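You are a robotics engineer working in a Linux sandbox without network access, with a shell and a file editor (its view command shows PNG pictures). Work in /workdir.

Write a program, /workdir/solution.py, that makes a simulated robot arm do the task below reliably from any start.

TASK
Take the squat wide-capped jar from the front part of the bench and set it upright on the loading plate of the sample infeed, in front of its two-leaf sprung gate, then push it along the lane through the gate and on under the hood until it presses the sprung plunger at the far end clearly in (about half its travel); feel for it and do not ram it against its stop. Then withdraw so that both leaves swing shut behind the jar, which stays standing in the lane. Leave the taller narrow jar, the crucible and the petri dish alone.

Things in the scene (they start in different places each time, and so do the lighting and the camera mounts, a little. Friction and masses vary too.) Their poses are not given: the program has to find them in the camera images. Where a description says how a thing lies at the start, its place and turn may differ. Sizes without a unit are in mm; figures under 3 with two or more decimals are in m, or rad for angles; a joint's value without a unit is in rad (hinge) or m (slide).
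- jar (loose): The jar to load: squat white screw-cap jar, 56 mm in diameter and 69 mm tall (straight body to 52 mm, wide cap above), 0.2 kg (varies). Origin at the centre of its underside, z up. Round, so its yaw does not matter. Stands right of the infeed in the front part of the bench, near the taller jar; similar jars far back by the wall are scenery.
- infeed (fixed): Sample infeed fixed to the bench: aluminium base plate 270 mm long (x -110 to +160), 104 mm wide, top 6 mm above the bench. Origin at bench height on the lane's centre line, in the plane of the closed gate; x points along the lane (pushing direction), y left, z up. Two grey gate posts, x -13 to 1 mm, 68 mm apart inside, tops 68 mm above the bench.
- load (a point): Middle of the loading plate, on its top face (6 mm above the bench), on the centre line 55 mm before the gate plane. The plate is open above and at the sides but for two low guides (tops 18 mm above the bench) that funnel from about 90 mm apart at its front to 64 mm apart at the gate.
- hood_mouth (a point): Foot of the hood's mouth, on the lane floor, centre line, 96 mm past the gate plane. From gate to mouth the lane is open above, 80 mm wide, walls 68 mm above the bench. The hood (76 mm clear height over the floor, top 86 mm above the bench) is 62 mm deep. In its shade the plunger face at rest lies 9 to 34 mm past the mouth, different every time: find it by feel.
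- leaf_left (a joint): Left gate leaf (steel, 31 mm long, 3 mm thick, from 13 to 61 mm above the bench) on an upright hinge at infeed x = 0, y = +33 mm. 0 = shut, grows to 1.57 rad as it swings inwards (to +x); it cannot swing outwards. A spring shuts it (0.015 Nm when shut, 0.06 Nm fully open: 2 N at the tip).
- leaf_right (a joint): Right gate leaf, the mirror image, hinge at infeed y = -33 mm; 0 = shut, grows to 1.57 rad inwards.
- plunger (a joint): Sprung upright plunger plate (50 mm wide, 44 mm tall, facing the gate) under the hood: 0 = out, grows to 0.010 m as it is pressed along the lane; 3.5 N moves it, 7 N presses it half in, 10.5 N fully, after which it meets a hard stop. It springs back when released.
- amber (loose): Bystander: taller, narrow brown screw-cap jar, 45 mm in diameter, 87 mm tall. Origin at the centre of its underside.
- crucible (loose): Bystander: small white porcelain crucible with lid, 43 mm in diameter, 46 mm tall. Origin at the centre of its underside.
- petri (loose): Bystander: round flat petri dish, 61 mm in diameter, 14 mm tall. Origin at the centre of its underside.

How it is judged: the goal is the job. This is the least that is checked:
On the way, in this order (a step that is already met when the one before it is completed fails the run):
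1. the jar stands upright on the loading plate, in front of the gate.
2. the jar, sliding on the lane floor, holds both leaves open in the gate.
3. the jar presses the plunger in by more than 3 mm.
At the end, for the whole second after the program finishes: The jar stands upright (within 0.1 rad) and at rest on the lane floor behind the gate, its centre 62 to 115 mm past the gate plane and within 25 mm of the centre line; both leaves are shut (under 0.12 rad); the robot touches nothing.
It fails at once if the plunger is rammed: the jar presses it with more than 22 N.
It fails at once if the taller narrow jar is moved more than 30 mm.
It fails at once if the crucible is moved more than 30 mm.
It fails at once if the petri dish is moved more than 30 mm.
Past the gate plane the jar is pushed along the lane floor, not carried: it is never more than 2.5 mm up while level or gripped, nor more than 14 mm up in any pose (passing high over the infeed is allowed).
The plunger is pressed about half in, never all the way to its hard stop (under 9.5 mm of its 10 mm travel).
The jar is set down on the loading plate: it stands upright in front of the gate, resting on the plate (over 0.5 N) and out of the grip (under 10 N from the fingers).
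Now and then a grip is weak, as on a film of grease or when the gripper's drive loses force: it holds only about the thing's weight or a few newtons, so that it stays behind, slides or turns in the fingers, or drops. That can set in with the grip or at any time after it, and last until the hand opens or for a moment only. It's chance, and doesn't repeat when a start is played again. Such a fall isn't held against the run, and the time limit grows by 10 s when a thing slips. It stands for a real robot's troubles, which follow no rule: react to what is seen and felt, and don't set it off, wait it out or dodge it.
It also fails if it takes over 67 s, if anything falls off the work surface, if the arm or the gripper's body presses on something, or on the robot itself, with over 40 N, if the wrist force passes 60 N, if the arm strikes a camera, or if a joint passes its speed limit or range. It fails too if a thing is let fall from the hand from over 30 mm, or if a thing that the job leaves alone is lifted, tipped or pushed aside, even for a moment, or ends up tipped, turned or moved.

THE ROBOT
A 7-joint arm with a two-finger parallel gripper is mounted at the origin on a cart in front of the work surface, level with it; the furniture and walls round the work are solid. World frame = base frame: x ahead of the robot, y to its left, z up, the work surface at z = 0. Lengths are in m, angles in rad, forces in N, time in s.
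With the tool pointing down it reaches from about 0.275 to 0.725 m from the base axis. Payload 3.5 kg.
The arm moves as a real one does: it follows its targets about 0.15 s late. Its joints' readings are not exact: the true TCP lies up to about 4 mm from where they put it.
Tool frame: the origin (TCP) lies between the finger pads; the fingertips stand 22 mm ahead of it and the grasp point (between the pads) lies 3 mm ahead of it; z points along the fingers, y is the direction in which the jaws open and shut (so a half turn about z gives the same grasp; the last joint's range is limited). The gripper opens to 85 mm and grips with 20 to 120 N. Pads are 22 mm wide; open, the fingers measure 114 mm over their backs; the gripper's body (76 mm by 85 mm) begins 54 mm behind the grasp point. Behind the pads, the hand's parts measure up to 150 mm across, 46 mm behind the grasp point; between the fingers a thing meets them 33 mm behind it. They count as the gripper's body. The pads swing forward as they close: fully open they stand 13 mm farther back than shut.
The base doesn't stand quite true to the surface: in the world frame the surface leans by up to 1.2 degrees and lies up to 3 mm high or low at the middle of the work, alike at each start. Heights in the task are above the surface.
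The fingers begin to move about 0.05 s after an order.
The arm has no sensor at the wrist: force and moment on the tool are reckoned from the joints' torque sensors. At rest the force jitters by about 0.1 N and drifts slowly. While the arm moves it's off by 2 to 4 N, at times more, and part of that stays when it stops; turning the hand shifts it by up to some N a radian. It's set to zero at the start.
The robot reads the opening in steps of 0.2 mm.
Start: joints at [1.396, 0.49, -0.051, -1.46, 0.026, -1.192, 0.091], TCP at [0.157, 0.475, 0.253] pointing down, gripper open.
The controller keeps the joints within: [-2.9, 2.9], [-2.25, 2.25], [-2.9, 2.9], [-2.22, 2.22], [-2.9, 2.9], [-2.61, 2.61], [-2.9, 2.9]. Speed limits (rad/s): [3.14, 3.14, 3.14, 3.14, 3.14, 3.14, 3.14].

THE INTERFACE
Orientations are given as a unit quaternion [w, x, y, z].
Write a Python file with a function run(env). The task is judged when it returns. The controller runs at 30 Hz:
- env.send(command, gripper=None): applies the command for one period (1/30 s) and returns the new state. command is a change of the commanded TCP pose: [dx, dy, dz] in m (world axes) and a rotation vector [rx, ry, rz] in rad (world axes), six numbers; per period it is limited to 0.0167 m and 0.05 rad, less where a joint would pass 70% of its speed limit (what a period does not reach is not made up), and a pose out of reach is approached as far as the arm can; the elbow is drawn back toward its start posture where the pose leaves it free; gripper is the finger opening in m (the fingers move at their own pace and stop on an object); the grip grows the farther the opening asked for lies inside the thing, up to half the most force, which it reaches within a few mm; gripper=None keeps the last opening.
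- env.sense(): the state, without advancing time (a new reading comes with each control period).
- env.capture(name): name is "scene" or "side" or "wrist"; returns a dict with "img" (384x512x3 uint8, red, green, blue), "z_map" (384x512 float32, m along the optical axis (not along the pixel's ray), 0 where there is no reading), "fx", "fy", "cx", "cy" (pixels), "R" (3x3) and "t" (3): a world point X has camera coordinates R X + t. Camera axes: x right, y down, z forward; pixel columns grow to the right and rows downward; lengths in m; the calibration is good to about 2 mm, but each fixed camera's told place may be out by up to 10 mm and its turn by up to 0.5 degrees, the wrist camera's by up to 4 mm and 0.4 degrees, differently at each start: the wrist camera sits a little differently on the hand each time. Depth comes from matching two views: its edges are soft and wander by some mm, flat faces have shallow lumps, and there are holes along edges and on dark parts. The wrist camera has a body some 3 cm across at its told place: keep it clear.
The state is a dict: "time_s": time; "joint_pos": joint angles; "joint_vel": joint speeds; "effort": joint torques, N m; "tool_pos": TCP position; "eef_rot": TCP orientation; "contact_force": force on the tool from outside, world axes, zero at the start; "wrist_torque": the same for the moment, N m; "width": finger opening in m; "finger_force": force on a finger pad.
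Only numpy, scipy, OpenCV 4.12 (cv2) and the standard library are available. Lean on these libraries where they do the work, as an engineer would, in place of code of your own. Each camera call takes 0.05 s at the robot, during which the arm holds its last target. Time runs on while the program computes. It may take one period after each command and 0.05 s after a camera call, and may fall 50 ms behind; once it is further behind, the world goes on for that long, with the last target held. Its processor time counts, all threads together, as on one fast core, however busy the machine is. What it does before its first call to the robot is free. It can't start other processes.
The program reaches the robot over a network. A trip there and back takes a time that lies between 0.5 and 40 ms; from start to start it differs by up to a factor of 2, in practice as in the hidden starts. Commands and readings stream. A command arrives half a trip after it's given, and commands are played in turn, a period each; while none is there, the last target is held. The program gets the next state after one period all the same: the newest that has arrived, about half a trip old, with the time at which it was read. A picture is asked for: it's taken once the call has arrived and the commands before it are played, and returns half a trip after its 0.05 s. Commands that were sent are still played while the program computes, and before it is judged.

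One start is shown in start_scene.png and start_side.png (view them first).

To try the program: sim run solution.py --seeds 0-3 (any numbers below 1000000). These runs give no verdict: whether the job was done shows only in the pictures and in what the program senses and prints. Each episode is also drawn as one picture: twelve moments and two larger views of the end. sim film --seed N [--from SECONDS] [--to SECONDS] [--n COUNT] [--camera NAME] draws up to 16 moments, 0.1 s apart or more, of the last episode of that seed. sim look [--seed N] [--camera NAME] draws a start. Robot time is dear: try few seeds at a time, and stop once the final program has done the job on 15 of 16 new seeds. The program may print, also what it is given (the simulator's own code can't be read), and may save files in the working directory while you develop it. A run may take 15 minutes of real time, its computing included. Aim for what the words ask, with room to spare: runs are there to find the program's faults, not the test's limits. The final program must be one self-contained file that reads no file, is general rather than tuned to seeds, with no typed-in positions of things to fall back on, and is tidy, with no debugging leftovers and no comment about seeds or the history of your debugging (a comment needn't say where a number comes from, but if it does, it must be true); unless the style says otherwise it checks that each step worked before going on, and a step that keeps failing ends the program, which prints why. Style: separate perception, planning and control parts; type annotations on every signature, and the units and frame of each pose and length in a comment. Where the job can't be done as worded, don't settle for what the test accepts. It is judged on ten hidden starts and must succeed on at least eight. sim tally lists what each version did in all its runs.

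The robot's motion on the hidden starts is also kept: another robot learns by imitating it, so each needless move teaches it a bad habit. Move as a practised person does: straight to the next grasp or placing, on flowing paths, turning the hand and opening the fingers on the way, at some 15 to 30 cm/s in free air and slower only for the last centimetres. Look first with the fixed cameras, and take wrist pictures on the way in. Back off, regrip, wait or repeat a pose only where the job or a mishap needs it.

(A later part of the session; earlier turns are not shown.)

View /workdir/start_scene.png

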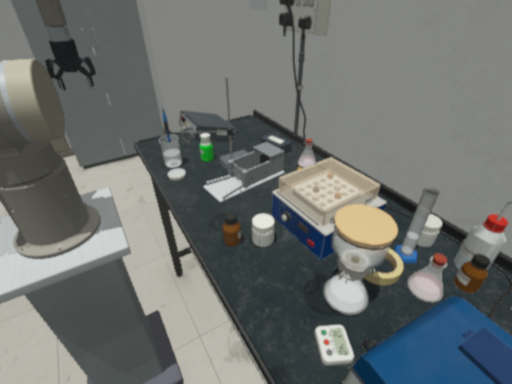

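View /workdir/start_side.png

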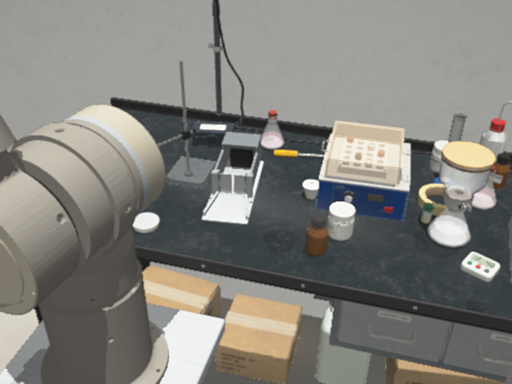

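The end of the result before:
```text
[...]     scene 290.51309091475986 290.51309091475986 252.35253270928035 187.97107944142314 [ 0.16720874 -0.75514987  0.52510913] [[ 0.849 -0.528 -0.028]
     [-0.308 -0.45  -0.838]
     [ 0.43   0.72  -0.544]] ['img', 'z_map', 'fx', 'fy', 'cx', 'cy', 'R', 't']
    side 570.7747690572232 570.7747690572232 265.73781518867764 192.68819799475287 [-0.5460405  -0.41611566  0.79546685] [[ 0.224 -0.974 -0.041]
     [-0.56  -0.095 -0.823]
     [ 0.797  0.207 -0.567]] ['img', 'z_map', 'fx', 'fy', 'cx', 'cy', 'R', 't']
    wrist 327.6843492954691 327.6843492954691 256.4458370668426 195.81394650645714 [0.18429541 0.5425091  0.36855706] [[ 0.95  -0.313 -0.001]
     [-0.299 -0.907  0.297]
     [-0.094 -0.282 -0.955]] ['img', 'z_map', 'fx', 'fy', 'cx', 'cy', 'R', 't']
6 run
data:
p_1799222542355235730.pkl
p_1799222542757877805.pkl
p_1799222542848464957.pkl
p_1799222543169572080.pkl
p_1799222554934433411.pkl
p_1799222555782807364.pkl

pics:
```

```bash
cd /workdir; cat > dev/v.py <<'E'
import pickle,glob,numpy as np,cv2
def cloud(c):
    z=c['z_map'];v,u=np.mgrid[:384,:512]
    P=np.stack([(u-c['cx'])/c['fx']*z,(v-c['cy'])/c['fy']*z,z],-1)
    return (P-c['t'])@np.array(c['R']), z>0
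def top(c,x0=.2,x1=.9,y0=-.5,y1=.5,res=.002,zmax=.12):
    W,ok=cloud(c);P=W[ok];C=c['img'][ok]
    m=(P[:,2]>-.03)&(P[:,2]<.35);P=P[m];C=C[m]
    o=np.argsort(P[:,2]);P=P[o];C=C[o]
    H=int((x1-x0)/res);Wd=int((y1-y0)/res)
    im=np.zeros((H,Wd,3),np.uint8);hm=np.zeros((H,Wd,3),np.uint8)
    r=((x1-P[:,0])/res).astype(int);q=((y1-P[:,1])/res).astype(int)
    m=(r>=0)&(r<H)&(q>=0)&(q<Wd)
    im[r[m],q[m]]=C[m][:,::-1]
    hm[r[m],q[m]]=cv2.applyColorMap(np.clip((P[m,2]+.01)/zmax*255,0,255).astype(np.uint8)[:,None],cv2.COLORMAP_TURBO)[:,0]
    return im,hm
if __name__=='__main__':
    fs=sorted(glob.glob('data/p_*.pkl'))
    D=[pickle.load(open(f,'rb')) for f in fs]
    for n in('scene','side'):
        cv2.imwrite(f'pics/{n}.png',np.vstack([np.hstack([d[n]['img'][...,::-1] for d in D[i:i+3]]) for i in(0,3)]))
    d=D[0]
    cv2.imwrite('pics/top.png',cv2.resize(np.vstack([np.hstack(top(d[n])) for n in('scene','side')]),None,fx=1.6,fy=1.6,interpolation=0))
E
python3 dev/v.py
```

View /workdir/pics/scene.png

View /workdir/pics/side.png

View /workdir/pics/top.png

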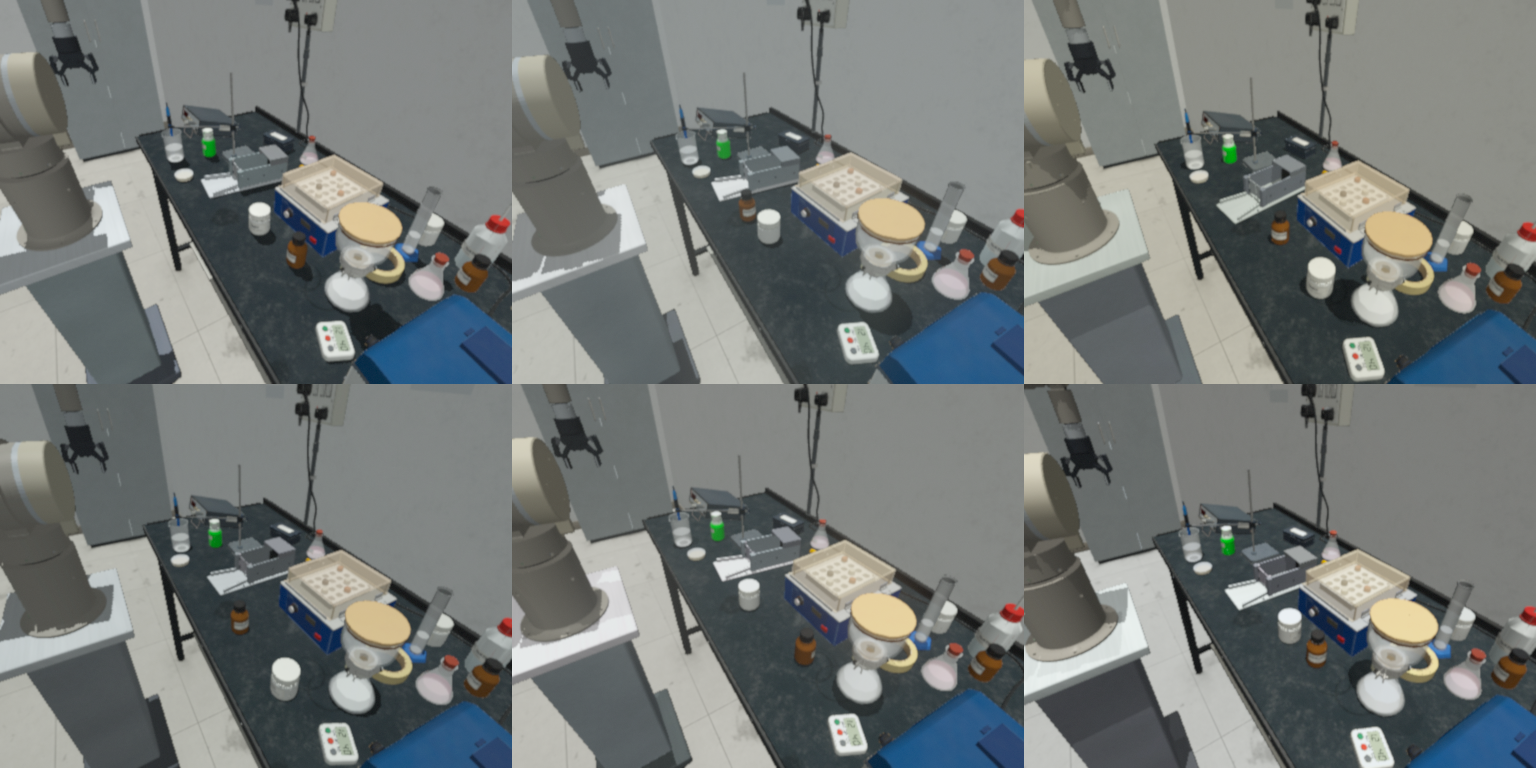

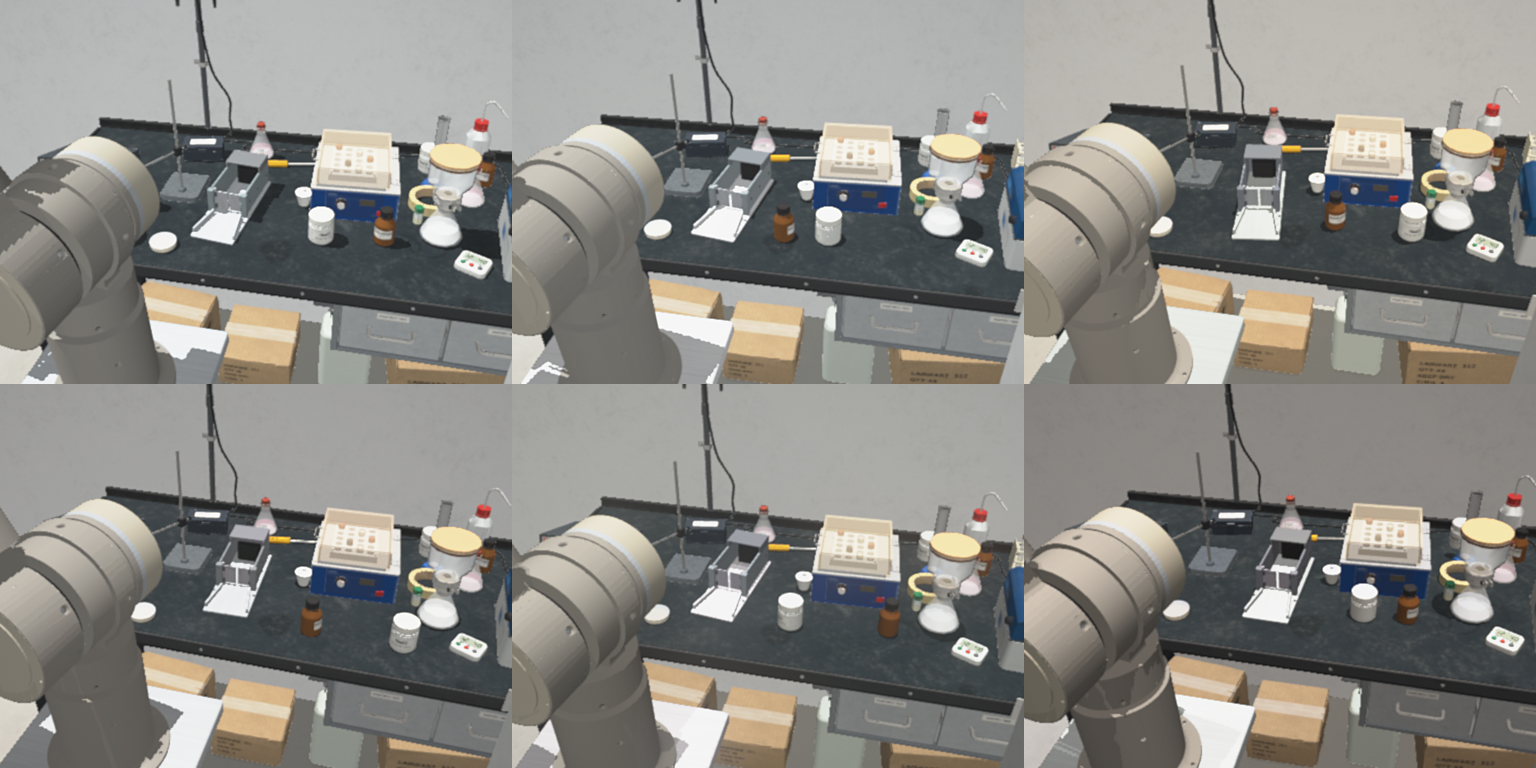

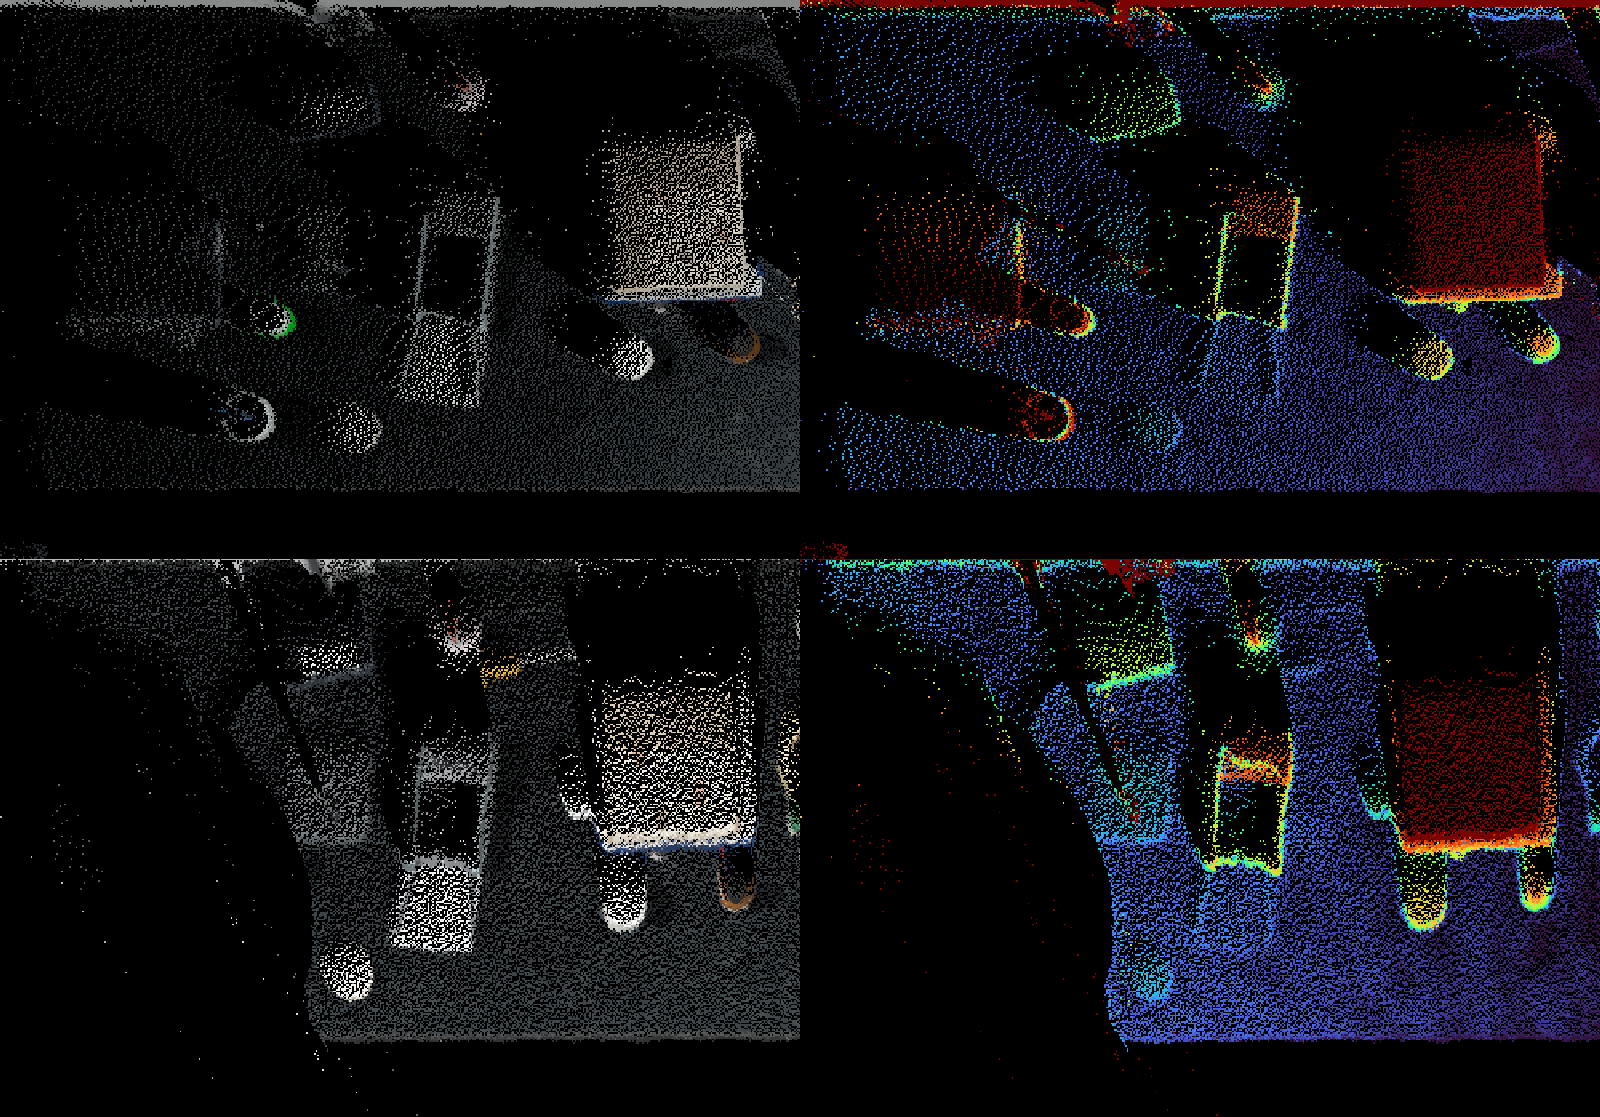

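```bash
cd /workdir; cat > dev/probe2.py <<'E'
import pickle, os, time, numpy as np
from scipy.spatial.transform import Rotation as Rot
def rot(s): q=s['eef_rot']; return Rot.from_quat([q[1],q[2],q[3],q[0]])
def down(yaw,tilt=0): return Rot.from_euler('z',yaw)*Rot.from_euler('y',-tilt)*Rot.from_euler('x',np.pi)
def run(env):
    s=env.sense(); log=[]; caps=[]
    st={'p':s['tool_pos'].copy(),'r':rot(s)}
    def cap(n,tag): 
        a=env.sense(); c=env.capture(n); caps.append((tag,n,c,a,env.sense()))
    def go(p,r,T,g=None,capat=(),lin=False):
        p0,r0=st['p'].copy(),st['r']; dv=(r*r0.inv()).as_rotvec(); n=int(T*30)
        for i in range(1,n+1):
            u=i/n; u=u if lin else u*u*(3-2*u)
            pp=p0+(np.array(p)-p0)*u; rr=Rot.from_rotvec(dv*u)*r0
            s=env.send(np.r_[pp-st['p'],(rr*st['r'].inv()).as_rotvec()],g)
            st['p'],st['r']=pp,rr; log.append((dict(s),pp,rr.as_quat()))
            if i in capat: cap('wrist','mv%d'%i)
    cap('scene','start');cap('side','start')
    go([.42,.1,.25],down(0),2.5)
    go([.44,-.3,.2],down(0),2.5,capat=(25,32,40,55))
    go([.44,-.3,.2],down(0),.6);cap('wrist','jar')
    go([.44,-.06,.2],down(0),1.5);go([.44,-.06,.2],down(0),.6);cap('wrist','inf')
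    go([.44,-.06,.13],down(0),1);go([.44,-.06,.13],down(0),.6);cap('wrist','inflow');cap('scene','open');cap('side','open')
    go([.35,-.06,.13],down(0,.2),1.2,.016);go([.35,-.06,.13],down(0,.2),.6);cap('wrist','closed');cap('scene','closed');cap('side','closed')
    go([.48,-.06,.13],down(0,.2),2,lin=True)
    go([.53,-.06,.13],down(0,.2),4,lin=True)
    go([.53,-.06,.13],down(0,.2),1)
    pickle.dump((log,caps),open('/workdir/data/q_%d.pkl'%time.time_ns(),'wb'))
E
sim run dev/probe2.py --seeds 0; ls pics . 
cat > dev/v2.py <<'E'
import pickle,glob,numpy as np,cv2
from v import *
np.set_printoptions(precision=4,suppress=True,linewidth=200)
log,caps=pickle.load(open(sorted(glob.glob('data/q_*'))[-1],'rb'))
ims=[]
for tag,n,c,a,b in caps:
    print(tag,n,a['time_s'],b['time_s'],a['tool_pos'],b['tool_pos'],-np.array(c['R']).T@c['t'])
    if n=='wrist':
        W,ok=cloud(c); hm=cv2.applyColorMap(np.clip((W[...,2]+.01)/.16*255,0,255).astype(np.uint8),cv2.COLORMAP_TURBO);hm[~ok]=0
        ims.append(np.hstack([c['img'][...,::-1],hm]))
cv2.imwrite('pics/w.png',np.vstack([np.hstack(ims[i:i+2]) for i in range(0,8,2)]))
for s,p,q in log[::5]: print(round(s['time_s'],2),p,(s['tool_pos']-p)*1000,np.round(s['contact_force'],2),np.round(s['joint_pos'],2),s['width'])
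E
python3 dev/v2.py
```

View /workdir/pics/w.png

```text
seed 0: ran (20.34 s)
  peaks (forces smoothed over 0.04 s; joint_speed as a share of its limit): {'wrist_N': 1.81, 'joint_speed': 0.2}
seed 0 drawn, picture: /workdir/pics/film_7_0.png
1 run
.:
data
dev
pics
start_scene.png
start_side.png

pics:
film_7_0.png
scene.png
side.png
top.png
start scene 0.0 0.0583 [0.1558 0.4744 0.249 ] [0.1558 0.4744 0.2491] [ 0.1584 -0.7853  0.525 ]
start side 0.0583 0.125 [0.1558 0.4744 0.2491] [0.1559 0.4744 0.2491] [-0.5726 -0.4099  0.784 ]
mv25 wrist 3.4583 3.525 [0.4251 0.028  0.2454] [0.4258 0.0151 0.2441] [0.4969 0.0191 0.3657]
mv32 wrist 3.7583 3.825 [ 0.428  -0.0211  0.2406] [ 0.428  -0.0354  0.2385] [ 0.4993 -0.0302  0.361 ]
mv40 wrist 4.0917 4.1583 [ 0.4294 -0.0823  0.232 ] [ 0.4301 -0.0976  0.23  ] [ 0.5012 -0.0918  0.3522]
mv55 wrist 4.6583 4.725 [ 0.4354 -0.1973  0.2172] [ 0.436  -0.2111  0.2154] [ 0.5071 -0.2066  0.3374]
jar wrist 5.9917 6.0583 [ 0.4413 -0.2995  0.2042] [ 0.4413 -0.2995  0.2043] [ 0.513  -0.3051  0.3249]
inf wrist 8.1583 8.225 [ 0.4411 -0.0607  0.2044] [ 0.4411 -0.0607  0.2044] [ 0.5127 -0.0664  0.3251]
inflow wrist 9.825 9.8917 [ 0.4415 -0.0596  0.1343] [ 0.4415 -0.0596  0.1342] [ 0.5131 -0.0653  0.255 ]
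open scene 9.8917 9.9583 [ 0.4415 -0.0596  0.1342] [ 0.4414 -0.0596  0.1342] [ 0.1584 -0.7853  0.525 ]
open side 9.9583 10.025 [ 0.4414 -0.0596  0.1342] [ 0.4414 -0.0596  0.1342] [-0.5726 -0.4099  0.784 ]
closed wrist 11.825 11.8917 [ 0.3514 -0.0597  0.1345] [ 0.3512 -0.0598  0.1343] [ 0.3975 -0.0654  0.267 ]
closed scene 11.8917 11.9583 [ 0.3512 -0.0598  0.1343] [ 0.351  -0.0598  0.1342] [ 0.1584 -0.7853  0.525 ]
closed side 11.9583 12.025 [ 0.351  -0.0598  0.1342] [ 0.3509 -0.0598  0.1341] [-0.5726 -0.4099  0.784 ]
0.16 [0.1559 0.4742 0.249 ] [-0.1223  0.2016  0.017 ] [-0.11 -0.17  0.07] [ 1.4   0.5  -0.05 -1.46  0.03 -1.19  0.09] 0.0854
0.33 [0.1606 0.4676 0.249 ] [-4.6408  6.6839  0.1757] [-0.69 -0.68 -0.19] [ 1.4   0.5  -0.05 -1.46  0.03 -1.19  0.09] 0.0854
0.49 [0.1712 0.4526 0.2491] [-8.9298 14.7722  2.8507] [-1.06  0.57 -1.26] [ 1.39  0.49 -0.06 -1.47  0.03 -1.19  0.1 ] 0.0854
0.66 [0.1867 0.4305 0.2491] [-13.0417  20.7847   3.9445] [-0.19  0.83  0.34] [ 1.38  0.47 -0.09 -1.5   0.04 -1.17  0.11] 0.0854
0.82 [0.2063 0.4028 0.2492] [-16.5697  26.1234   4.3522] [0.23 1.1  0.36] [ 1.36  0.45 -0.12 -1.54  0.06 -1.16  0.13] 0.0854
0.99 [0.229  0.3706 0.2493] [-19.3899  30.3436   4.4854] [ 1.86  1.15 -0.99] [ 1.33  0.42 -0.16 -1.58  0.07 -1.14  0.15] 0.0854
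1.16 [0.2539 0.3354 0.2494] [-21.3998  33.3855   4.5112] [ 0.76 -0.35  0.19] [ 1.29  0.4  -0.21 -1.62  0.09 -1.12  0.16] 0.0854
1.32 [0.28   0.2984 0.2495] [-22.6011  35.1614   4.5188] [ 0.73 -0.24  0.13] [ 1.23  0.39 -0.25 -1.66  0.1  -1.11  0.18] 0.0854
1.49 [0.3063 0.2611 0.2496] [-23.0093  35.6464   4.6131] [ 2.18 -0.77 -0.83] [ 1.17  0.38 -0.29 -1.68  0.12 -1.1   0.18] 0.0854
1.66 [0.332  0.2246 0.2497] [-22.6097  34.9331   4.952 ] [ 2.79  0.29 -2.19] [ 1.09  0.38 -0.33 -1.69  0.13 -1.09  0.19] 0.0854
1.82 [0.3562 0.1905 0.2498] [-22.2712  31.895    4.8255] [ 3.43 -2.15 -0.26] [ 1.    0.38 -0.36 -1.68  0.15 -1.09  0.19] 0.0854
1.99 [0.3777 0.1599 0.2498] [-19.5469  28.9985   4.7974] [ 3.51 -1.74 -1.34] [ 0.9   0.4  -0.38 -1.67  0.16 -1.1   0.19] 0.0854
2.16 [0.3958 0.1343 0.2499] [-16.5286  24.2617   4.7145] [ 3.56 -1.95 -1.57] [ 0.82  0.42 -0.39 -1.65  0.17 -1.1   0.19] 0.0854
2.33 [0.4095 0.1149 0.25  ] [-12.5116  18.2022   4.6463] [ 3.21 -3.29 -0.74] [ 0.74  0.44 -0.39 -1.62  0.18 -1.11  0.2 ] 0.0854
2.49 [0.4178 0.1031 0.25  ] [-7.4174  9.4323  4.9624] [ 3.5  -4.47 -1.96] [ 0.68  0.45 -0.39 -1.6   0.18 -1.12  0.2 ] 0.0854
2.66 [0.42   0.0998 0.25  ] [-1.7757  3.0998  4.5815] [ 4.08 -3.84 -0.6 ] [ 0.64  0.46 -0.38 -1.59  0.18 -1.12  0.21] 0.0854
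2.83 [0.4204 0.0927 0.2491] [0.6006 7.308  4.7415] [ 3.15 -3.71 -0.47] [ 0.62  0.46 -0.36 -1.58  0.17 -1.12  0.22] 0.0854
2.99 [0.4212 0.0767 0.2471] [ 0.7817 15.5875  5.9214] [ 3.73 -2.3  -0.76] [ 0.6   0.45 -0.35 -1.59  0.17 -1.12  0.2 ] 0.0854
3.16 [0.4223 0.0532 0.2441] [ 0.2933 22.1123  6.9856] [ 3.78 -3.94 -1.27] [ 0.55  0.45 -0.35 -1.61  0.16 -1.11  0.17] 0.0854
3.33 [0.4238 0.0235 0.2404] [ 0.0963 27.8722  7.8142] [ 2.88 -3.07 -0.47] [ 0.5   0.44 -0.34 -1.62  0.16 -1.1   0.12] 0.0854
3.56 [ 0.4255 -0.0109  0.2361] [ 0.528  19.5033  7.4776] [ 3.1  -4.71 -1.16] [ 0.39  0.44 -0.33 -1.63  0.16 -1.08  0.02] 0.0854
3.73 [ 0.4274 -0.0485  0.2314] [ 0.2338 33.914   9.969 ] [ 3.16 -3.01 -1.52] [ 0.33  0.44 -0.33 -1.64  0.16 -1.08 -0.04] 0.0854
3.96 [ 0.4294 -0.088   0.2265] [-1.8503 31.8109  8.5281] [ 2.26 -1.18  0.18] [ 0.22  0.46 -0.31 -1.63  0.16 -1.07 -0.14] 0.0854
4.19 [ 0.4314 -0.1279  0.2215] [-1.1794 22.7212  7.4701] [ 3.24 -4.28 -1.1 ] [ 0.09  0.48 -0.3  -1.61  0.16 -1.06 -0.24] 0.0854
4.36 [ 0.4333 -0.1668  0.2166] [-1.51   35.5345  8.9424] [ 2.2  -3.51 -2.43] [ 0.02  0.5  -0.28 -1.59  0.16 -1.06 -0.3 ] 0.0854
4.53 [ 0.4352 -0.2033  0.2121] [-1.0328 35.1847  8.924 ] [ 3.07 -4.22  0.83] [-0.08  0.53 -0.26 -1.56  0.15 -1.07 -0.37] 0.0854
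4.76 [ 0.4368 -0.236   0.208 ] [-0.667  18.4186  6.4936] [ 4.34 -5.31 -1.85] [-0.2   0.57 -0.23 -1.51  0.14 -1.08 -0.46] 0.0854
4.92 [ 0.4382 -0.2634  0.2046] [-0.9628 25.1537  7.2155] [ 3.37 -1.87 -1.24] [-0.26  0.59 -0.21 -1.48  0.13 -1.09 -0.49] 0.0854
5.09 [ 0.4392 -0.2841  0.202 ] [-0.7809 20.2865  6.5291] [ 2.92 -3.82 -0.57] [-0.32  0.61 -0.19 -1.44  0.12 -1.1  -0.53] 0.0854
5.26 [ 0.4398 -0.2967  0.2004] [-0.601  12.6364  5.3738] [ 2.91 -4.75  0.18] [-0.37  0.63 -0.17 -1.41  0.11 -1.11 -0.55] 0.0854
5.42 [ 0.44 -0.3   0.2 ] [0.6259 4.0674 4.4559] [ 3.12 -4.11 -0.39] [-0.4   0.64 -0.15 -1.39  0.11 -1.11 -0.56] 0.0854
5.59 [ 0.44 -0.3   0.2 ] [1.1752 1.0037 4.0493] [ 2.92 -3.87 -0.55] [-0.41  0.64 -0.14 -1.38  0.1  -1.12 -0.56] 0.0854
5.76 [ 0.44 -0.3   0.2 ] [1.9341 0.6106 3.566 ] [ 3.26 -3.75 -0.94] [-0.41  0.64 -0.13 -1.38  0.09 -1.12 -0.56] 0.0854
5.92 [ 0.44 -0.3   0.2 ] [1.6284 0.4271 4.2389] [ 3.47 -3.87 -1.04] [-0.42  0.64 -0.13 -1.39  0.09 -1.12 -0.56] 0.0854
6.16 [ 0.44   -0.2969  0.2   ] [ 1.3513 -2.6777  4.2997] [ 3.57 -3.41 -1.34] [-0.42  0.63 -0.12 -1.39  0.08 -1.11 -0.55] 0.0854
6.33 [ 0.44   -0.2799  0.2   ] [  0.4088 -16.3132   4.0878] [ 3.15 -4.08 -0.94] [-0.42  0.63 -0.12 -1.4   0.08 -1.11 -0.54] 0.0854
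6.49 [ 0.44   -0.2515  0.2   ] [  1.7632 -25.4973   3.975 ] [ 3.02 -4.17  0.1 ] [-0.38  0.61 -0.12 -1.44  0.08 -1.09 -0.51] 0.0854
6.66 [ 0.44   -0.2155  0.2   ] [  1.7281 -33.2487   4.6177] [ 3.66 -2.95 -0.37] [-0.32  0.58 -0.13 -1.49  0.08 -1.07 -0.47] 0.0854
6.83 [ 0.44  -0.176  0.2  ] [  2.0198 -36.7311   4.8604] [ 3.22 -3.76 -1.04] [-0.24  0.55 -0.14 -1.55  0.09 -1.05 -0.41] 0.0854
6.99 [ 0.44   -0.1369  0.2   ] [  2.1327 -36.5576   5.0937] [ 2.64 -3.83 -1.57] [-0.16  0.52 -0.15 -1.6   0.09 -1.02 -0.33] 0.0854
7.16 [ 0.44   -0.1021  0.2   ] [  2.1511 -32.5215   5.2406] [ 3.5  -3.89  0.57] [-0.07  0.49 -0.15 -1.64  0.09 -1.01 -0.25] 0.0854
7.33 [ 0.44   -0.0756  0.2   ] [  2.0772 -24.3509   5.2449] [ 3.13 -4.83 -1.3 ] [ 0.01  0.48 -0.16 -1.67  0.09 -0.99 -0.18] 0.0854
7.49 [ 0.44   -0.0614  0.2   ] [  1.8751 -12.4215   5.2005] [ 4.03 -2.92 -0.32] [ 0.07  0.46 -0.16 -1.69  0.09 -0.99 -0.12] 0.0854
7.66 [ 0.44 -0.06  0.2 ] [ 1.6798 -1.532   4.8584] [ 4.64 -2.35 -0.9 ] [ 0.1   0.46 -0.16 -1.69  0.08 -0.98 -0.09] 0.0854
7.83 [ 0.44 -0.06  0.2 ] [ 1.4245 -0.4004  4.5795] [ 4.64 -2.61 -1.16] [ 0.1   0.46 -0.16 -1.69  0.08 -0.98 -0.08] 0.0854
7.99 [ 0.44 -0.06  0.2 ] [ 1.2546 -0.5398  4.4838] [ 4.84 -2.7  -1.04] [ 0.1   0.46 -0.16 -1.69  0.08 -0.98 -0.08] 0.0854
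8.16 [ 0.44 -0.06  0.2 ] [ 1.1223 -0.6569  4.4229] [ 5.04 -2.49 -0.97] [ 0.1   0.46 -0.16 -1.7   0.08 -0.98 -0.08] 0.0854
8.39 [ 0.44   -0.06    0.1948] [ 1.4652 -0.0245  9.2534] [ 4.07 -2.96 -0.12] [ 0.1   0.46 -0.16 -1.7   0.08 -0.98 -0.08] 0.0854
8.56 [ 0.44   -0.06    0.1819] [ 2.1653 -0.1003 17.2869] [ 3.59 -2.39  0.58] [ 0.1   0.47 -0.15 -1.7   0.08 -0.96 -0.08] 0.0854
8.72 [ 0.44  -0.06   0.165] [ 1.6742  0.6958 19.989 ] [ 3.33 -3.56  0.23] [ 0.1   0.49 -0.15 -1.72  0.09 -0.93 -0.09] 0.0854
8.89 [ 0.44   -0.06    0.1481] [ 1.4166  0.4606 19.863 ] [ 2.91 -2.85 -0.29] [ 0.1   0.51 -0.15 -1.74  0.09 -0.88 -0.09] 0.0854
9.06 [ 0.44   -0.06    0.1352] [ 1.2768  0.3474 16.391 ] [ 1.42 -4.51 -0.66] [ 0.1   0.54 -0.15 -1.76  0.1  -0.84 -0.1 ] 0.0854
9.22 [ 0.44 -0.06  0.13] [1.1549 0.2929 9.3632] [ 2.37 -4.09  0.49] [ 0.09  0.56 -0.14 -1.77  0.11 -0.81 -0.1 ] 0.0854
9.39 [ 0.44 -0.06  0.13] [1.2516 0.2508 4.8601] [ 3.55 -3.26  0.23] [ 0.09  0.57 -0.14 -1.78  0.11 -0.8  -0.1 ] 0.0854
9.56 [ 0.44 -0.06  0.13] [1.7075 0.304  4.7106] [ 3.57 -3.75  0.08] [ 0.09  0.57 -0.14 -1.78  0.11 -0.79 -0.1 ] 0.0854
9.72 [ 0.44 -0.06  0.13] [1.5848 0.3661 4.456 ] [ 3.59 -4.22 -0.04] [ 0.09  0.57 -0.14 -1.78  0.11 -0.79 -0.1 ] 0.0854
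10.09 [ 0.4392 -0.06    0.13  ] [2.2379 0.4373 4.1708] [ 3.47 -4.42  0.47] [ 0.09  0.57 -0.14 -1.78  0.11 -0.79 -0.1 ] 0.0854
10.26 [ 0.4311 -0.06    0.13  ] [8.5245 0.2708 2.8542] [ 4.04 -4.98 -0.3 ] [ 0.09  0.57 -0.15 -1.79  0.11 -0.79 -0.11] 0.063875
10.43 [ 0.4167 -0.06    0.13  ] [14.257   0.0443  3.3912] [ 4.1  -3.32  0.01] [ 0.1   0.55 -0.16 -1.83  0.12 -0.75 -0.12] 0.038675
10.59 [ 0.3987 -0.06    0.13  ] [18.0444  0.1553  4.001 ] [ 4.02 -3.21  0.24] [ 0.12  0.51 -0.18 -1.9   0.14 -0.68 -0.14] 0.0161
10.76 [ 0.3802 -0.06    0.13  ] [18.8604  0.1423  4.3319] [ 2.37 -3.49  0.87] [ 0.14  0.47 -0.2  -1.99  0.16 -0.6  -0.16] 0.015924999999999998
10.93 [ 0.3641 -0.06    0.13  ] [16.8442  0.1169  4.6426] [ 2.86 -3.45 -0.79] [ 0.16  0.42 -0.22 -2.07  0.19 -0.52 -0.19] 0.015924999999999998
11.09 [ 0.3531 -0.06    0.13  ] [11.911   0.1833  4.8757] [ 2.58 -4.11 -0.45] [ 0.18  0.39 -0.24 -2.14  0.22 -0.45 -0.22] 0.015924999999999998
11.26 [ 0.35 -0.06  0.13] [4.6731 0.1245 4.8607] [ 1.57 -4.26 -0.41] [ 0.2   0.37 -0.27 -2.18  0.26 -0.41 -0.26] 0.015924999999999998
11.43 [ 0.35 -0.06  0.13] [2.2348 0.2655 4.6037] [ 1.97 -3.84 -0.78] [ 0.21  0.37 -0.28 -2.18  0.28 -0.4  -0.28] 0.015924999999999998
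11.59 [ 0.35 -0.06  0.13] [2.1279 0.3612 4.7856] [ 2.18 -3.53 -0.55] [ 0.22  0.37 -0.28 -2.18  0.28 -0.4  -0.29] 0.015924999999999998
11.76 [ 0.35 -0.06  0.13] [1.7048 0.2809 4.7234] [ 2.21 -3.86 -0.3 ] [ 0.22  0.37 -0.29 -2.18  0.28 -0.4  -0.29] 0.015924999999999998
12.12 [ 0.3565 -0.06    0.13  ] [-5.5889  0.1832  4.0205] [ 3.02 -3.8  -0.84] [ 0.22  0.38 -0.29 -2.18  0.29 -0.4  -0.29] 0.015924999999999998
12.29 [ 0.3673 -0.06    0.13  ] [-9.0471  0.033   4.3721] [ 1.76 -2.8   0.08] [ 0.22  0.39 -0.29 -2.16  0.29 -0.41 -0.29] 0.015924999999999998
12.46 [ 0.3782 -0.06    0.13  ] [-8.8751  0.4925  4.0771] [ 2.41 -3.27  0.07] [ 0.21  0.4  -0.28 -2.14  0.28 -0.42 -0.28] 0.015924999999999998
12.62 [ 0.389 -0.06   0.13 ] [-9.0267  0.3117  4.0654] [ 3.05 -3.07 -0.08] [ 0.2   0.42 -0.27 -2.11  0.28 -0.44 -0.28] 0.015924999999999998
12.79 [ 0.3998 -0.06    0.13  ] [-9.006   0.2855  4.1053] [ 4.1  -2.42 -0.02] [ 0.2   0.44 -0.27 -2.08  0.28 -0.45 -0.27] 0.015924999999999998
12.96 [ 0.4107 -0.06    0.13  ] [-9.0126  0.2861  4.1109] [ 3.48 -4.71  0.89] [ 0.19  0.45 -0.26 -2.05  0.27 -0.46 -0.27] 0.015924999999999998
13.12 [ 0.4215 -0.06    0.13  ] [-9.0129  0.2946  4.1102] [ 3.07 -3.66  1.17] [ 0.18  0.47 -0.26 -2.02  0.27 -0.47 -0.26] 0.015924999999999998
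13.29 [ 0.4323 -0.06    0.13  ] [-9.0136  0.3011  4.1082] [ 2.42 -5.32  0.01] [ 0.18  0.48 -0.25 -1.99  0.26 -0.49 -0.25] 0.015924999999999998
13.46 [ 0.4432 -0.06    0.13  ] [-9.014   0.3016  4.1041] [ 0.7  -2.91  0.54] [ 0.17  0.5  -0.24 -1.96  0.25 -0.5  -0.24] 0.015924999999999998
13.62 [ 0.454 -0.06   0.13 ] [-9.0148  0.304   4.0998] [ 3.12 -4.83  0.01] [ 0.16  0.51 -0.24 -1.93  0.25 -0.51 -0.23] 0.015924999999999998
13.79 [ 0.4648 -0.06    0.13  ] [-9.0175  0.303   4.0956] [ 3.5  -3.52  0.37] [ 0.16  0.53 -0.23 -1.9   0.24 -0.53 -0.22] 0.015924999999999998
13.96 [ 0.4757 -0.06    0.13  ] [-9.0158  0.3035  4.0924] [ 0.81 -2.82  1.14] [ 0.15  0.54 -0.22 -1.87  0.23 -0.54 -0.22] 0.015924999999999998
14.12 [ 0.4812 -0.06    0.13  ] [-3.8248  0.307   4.0829] [ 2.85 -2.73  0.54] [ 0.14  0.56 -0.21 -1.84  0.23 -0.55 -0.21] 0.015924999999999998
14.29 [ 0.4833 -0.06    0.13  ] [-1.1467  0.2499  3.9961] [ 2.13 -3.27  0.66] [ 0.14  0.57 -0.21 -1.83  0.22 -0.56 -0.2 ] 0.015924999999999998
14.46 [ 0.4854 -0.06    0.13  ] [-0.8853  0.2519  4.2719] [ 2.45 -4.21  0.61] [ 0.14  0.57 -0.21 -1.82  0.22 -0.56 -0.2 ] 0.015924999999999998
14.62 [ 0.4875 -0.06    0.13  ] [-0.7202  0.2943  4.2681] [ 2.31 -4.5   0.32] [ 0.14  0.57 -0.2  -1.82  0.21 -0.57 -0.19] 0.015924999999999998
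14.79 [ 0.4896 -0.06    0.13  ] [-0.6853  0.2747  4.2321] [ 2.73 -3.95 -0.12] [ 0.13  0.57 -0.2  -1.81  0.21 -0.57 -0.19] 0.015924999999999998
14.96 [ 0.4917 -0.06    0.13  ] [-0.6604  0.269   4.2244] [ 2.89 -3.85  0.08] [ 0.13  0.58 -0.2  -1.8   0.21 -0.57 -0.19] 0.015924999999999998
15.12 [ 0.4938 -0.06    0.13  ] [-0.6503  0.2649  4.2239] [ 2.01 -3.95  0.72] [ 0.13  0.58 -0.2  -1.8   0.21 -0.57 -0.19] 0.015924999999999998
15.29 [ 0.4958 -0.06    0.13  ] [-0.646   0.2654  4.2222] [ 2.62 -4.54  0.82] [ 0.13  0.58 -0.19 -1.79  0.2  -0.58 -0.18] 0.015924999999999998
15.46 [ 0.4979 -0.06    0.13  ] [-0.6438  0.2649  4.2218] [ 2.09 -4.49  0.29] [ 0.12  0.58 -0.19 -1.79  0.2  -0.58 -0.18] 0.015924999999999998
15.62 [ 0.5  -0.06  0.13] [-0.6425  0.2655  4.2225] [ 3.07 -4.64  0.23] [ 0.12  0.59 -0.19 -1.78  0.2  -0.58 -0.18] 0.015924999999999998
15.79 [ 0.5021 -0.06    0.13  ] [-0.6432  0.267   4.2206] [ 3.47 -3.61 -0.34] [ 0.12  0.59 -0.19 -1.78  0.2  -0.58 -0.18] 0.015924999999999998
15.96 [ 0.5042 -0.06    0.13  ] [-0.64    0.2664  4.2239] [ 2.85 -2.91  0.08] [ 0.12  0.59 -0.18 -1.77  0.19 -0.59 -0.17] 0.015924999999999998
16.12 [ 0.5062 -0.06    0.13  ] [-0.6407  0.266   4.2222] [ 2.49 -2.73  0.09] [ 0.12  0.59 -0.18 -1.77  0.19 -0.59 -0.17] 0.015924999999999998
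16.29 [ 0.5083 -0.06    0.13  ] [-0.6409  0.2661  4.2234] [ 2.4  -3.03  0.54] [ 0.12  0.6  -0.18 -1.76  0.19 -0.59 -0.17] 0.015924999999999998
16.46 [ 0.5104 -0.06    0.13  ] [-0.6417  0.266   4.2212] [ 2.52 -3.25  0.5 ] [ 0.11  0.6  -0.18 -1.75  0.18 -0.59 -0.16] 0.015924999999999998
16.62 [ 0.5125 -0.06    0.13  ] [-0.6414  0.2643  4.2219] [ 2.55 -2.8   0.1 ] [ 0.11  0.6  -0.17 -1.75  0.18 -0.6  -0.16] 0.015924999999999998
16.79 [ 0.5146 -0.06    0.13  ] [-0.6415  0.2651  4.2205] [ 2.61 -2.88 -0.86] [ 0.11  0.6  -0.17 -1.74  0.18 -0.6  -0.16] 0.015924999999999998
16.96 [ 0.5167 -0.06    0.13  ] [-0.6432  0.2655  4.2209] [ 2.87 -4.03 -0.46] [ 0.11  0.61 -0.17 -1.74  0.18 -0.6  -0.16] 0.015924999999999998
17.12 [ 0.5188 -0.06    0.13  ] [-0.6434  0.2659  4.2208] [ 3.02 -3.62  0.81] [ 0.11  0.61 -0.17 -1.73  0.17 -0.61 -0.15] 0.015924999999999998
17.29 [ 0.5208 -0.06    0.13  ] [-0.6406  0.2676  4.2215] [ 3.12 -4.    0.02] [ 0.1   0.61 -0.16 -1.73  0.17 -0.61 -0.15] 0.015924999999999998
17.46 [ 0.5229 -0.06    0.13  ] [-0.6429  0.2652  4.2201] [ 2.53 -5.28 -0.06] [ 0.1   0.61 -0.16 -1.72  0.17 -0.61 -0.15] 0.015924999999999998
17.62 [ 0.525 -0.06   0.13 ] [-0.6422  0.2667  4.2204] [ 1.85 -5.24 -1.57] [ 0.1   0.62 -0.16 -1.72  0.17 -0.61 -0.15] 0.015924999999999998
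17.79 [ 0.5271 -0.06    0.13  ] [-0.643   0.2659  4.2202] [ 1.51 -4.04 -0.77] [ 0.1   0.62 -0.16 -1.71  0.16 -0.62 -0.14] 0.015924999999999998
17.96 [ 0.5292 -0.06    0.13  ] [-0.6396  0.2673  4.2219] [ 2.24 -3.96 -0.48] [ 0.1   0.62 -0.15 -1.7   0.16 -0.62 -0.14] 0.015924999999999998
18.12 [ 0.53 -0.06  0.13] [0.5933 0.269  4.2176] [ 3.24 -3.47  0.16] [ 0.09  0.62 -0.15 -1.7   0.16 -0.62 -0.14] 0.015924999999999998
18.29 [ 0.53 -0.06  0.13] [1.238  0.2535 4.1811] [ 2.95 -3.78 -0.22] [ 0.09  0.62 -0.15 -1.7   0.16 -0.62 -0.14] 0.015924999999999998
18.46 [ 0.53 -0.06  0.13] [1.3723 0.2579 4.0981] [ 2.97 -4.13  0.01] [ 0.09  0.62 -0.15 -1.7   0.16 -0.62 -0.14] 0.015924999999999998
18.62 [ 0.53 -0.06  0.13] [1.4857 0.2711 4.015 ] [ 2.91 -4.01 -0.07] [ 0.09  0.62 -0.15 -1.7   0.15 -0.62 -0.13] 0.015924999999999998
18.79 [ 0.53 -0.06  0.13] [1.5942 0.2748 3.9393] [ 2.86 -3.97 -0.08] [ 0.09  0.62 -0.15 -1.7   0.15 -0.62 -0.13] 0.015924999999999998
18.96 [ 0.53 -0.06  0.13] [1.6968 0.2924 3.9059] [ 3.24 -4.32 -0.13] [ 0.09  0.62 -0.15 -1.7   0.15 -0.62 -0.13] 0.015924999999999998
```

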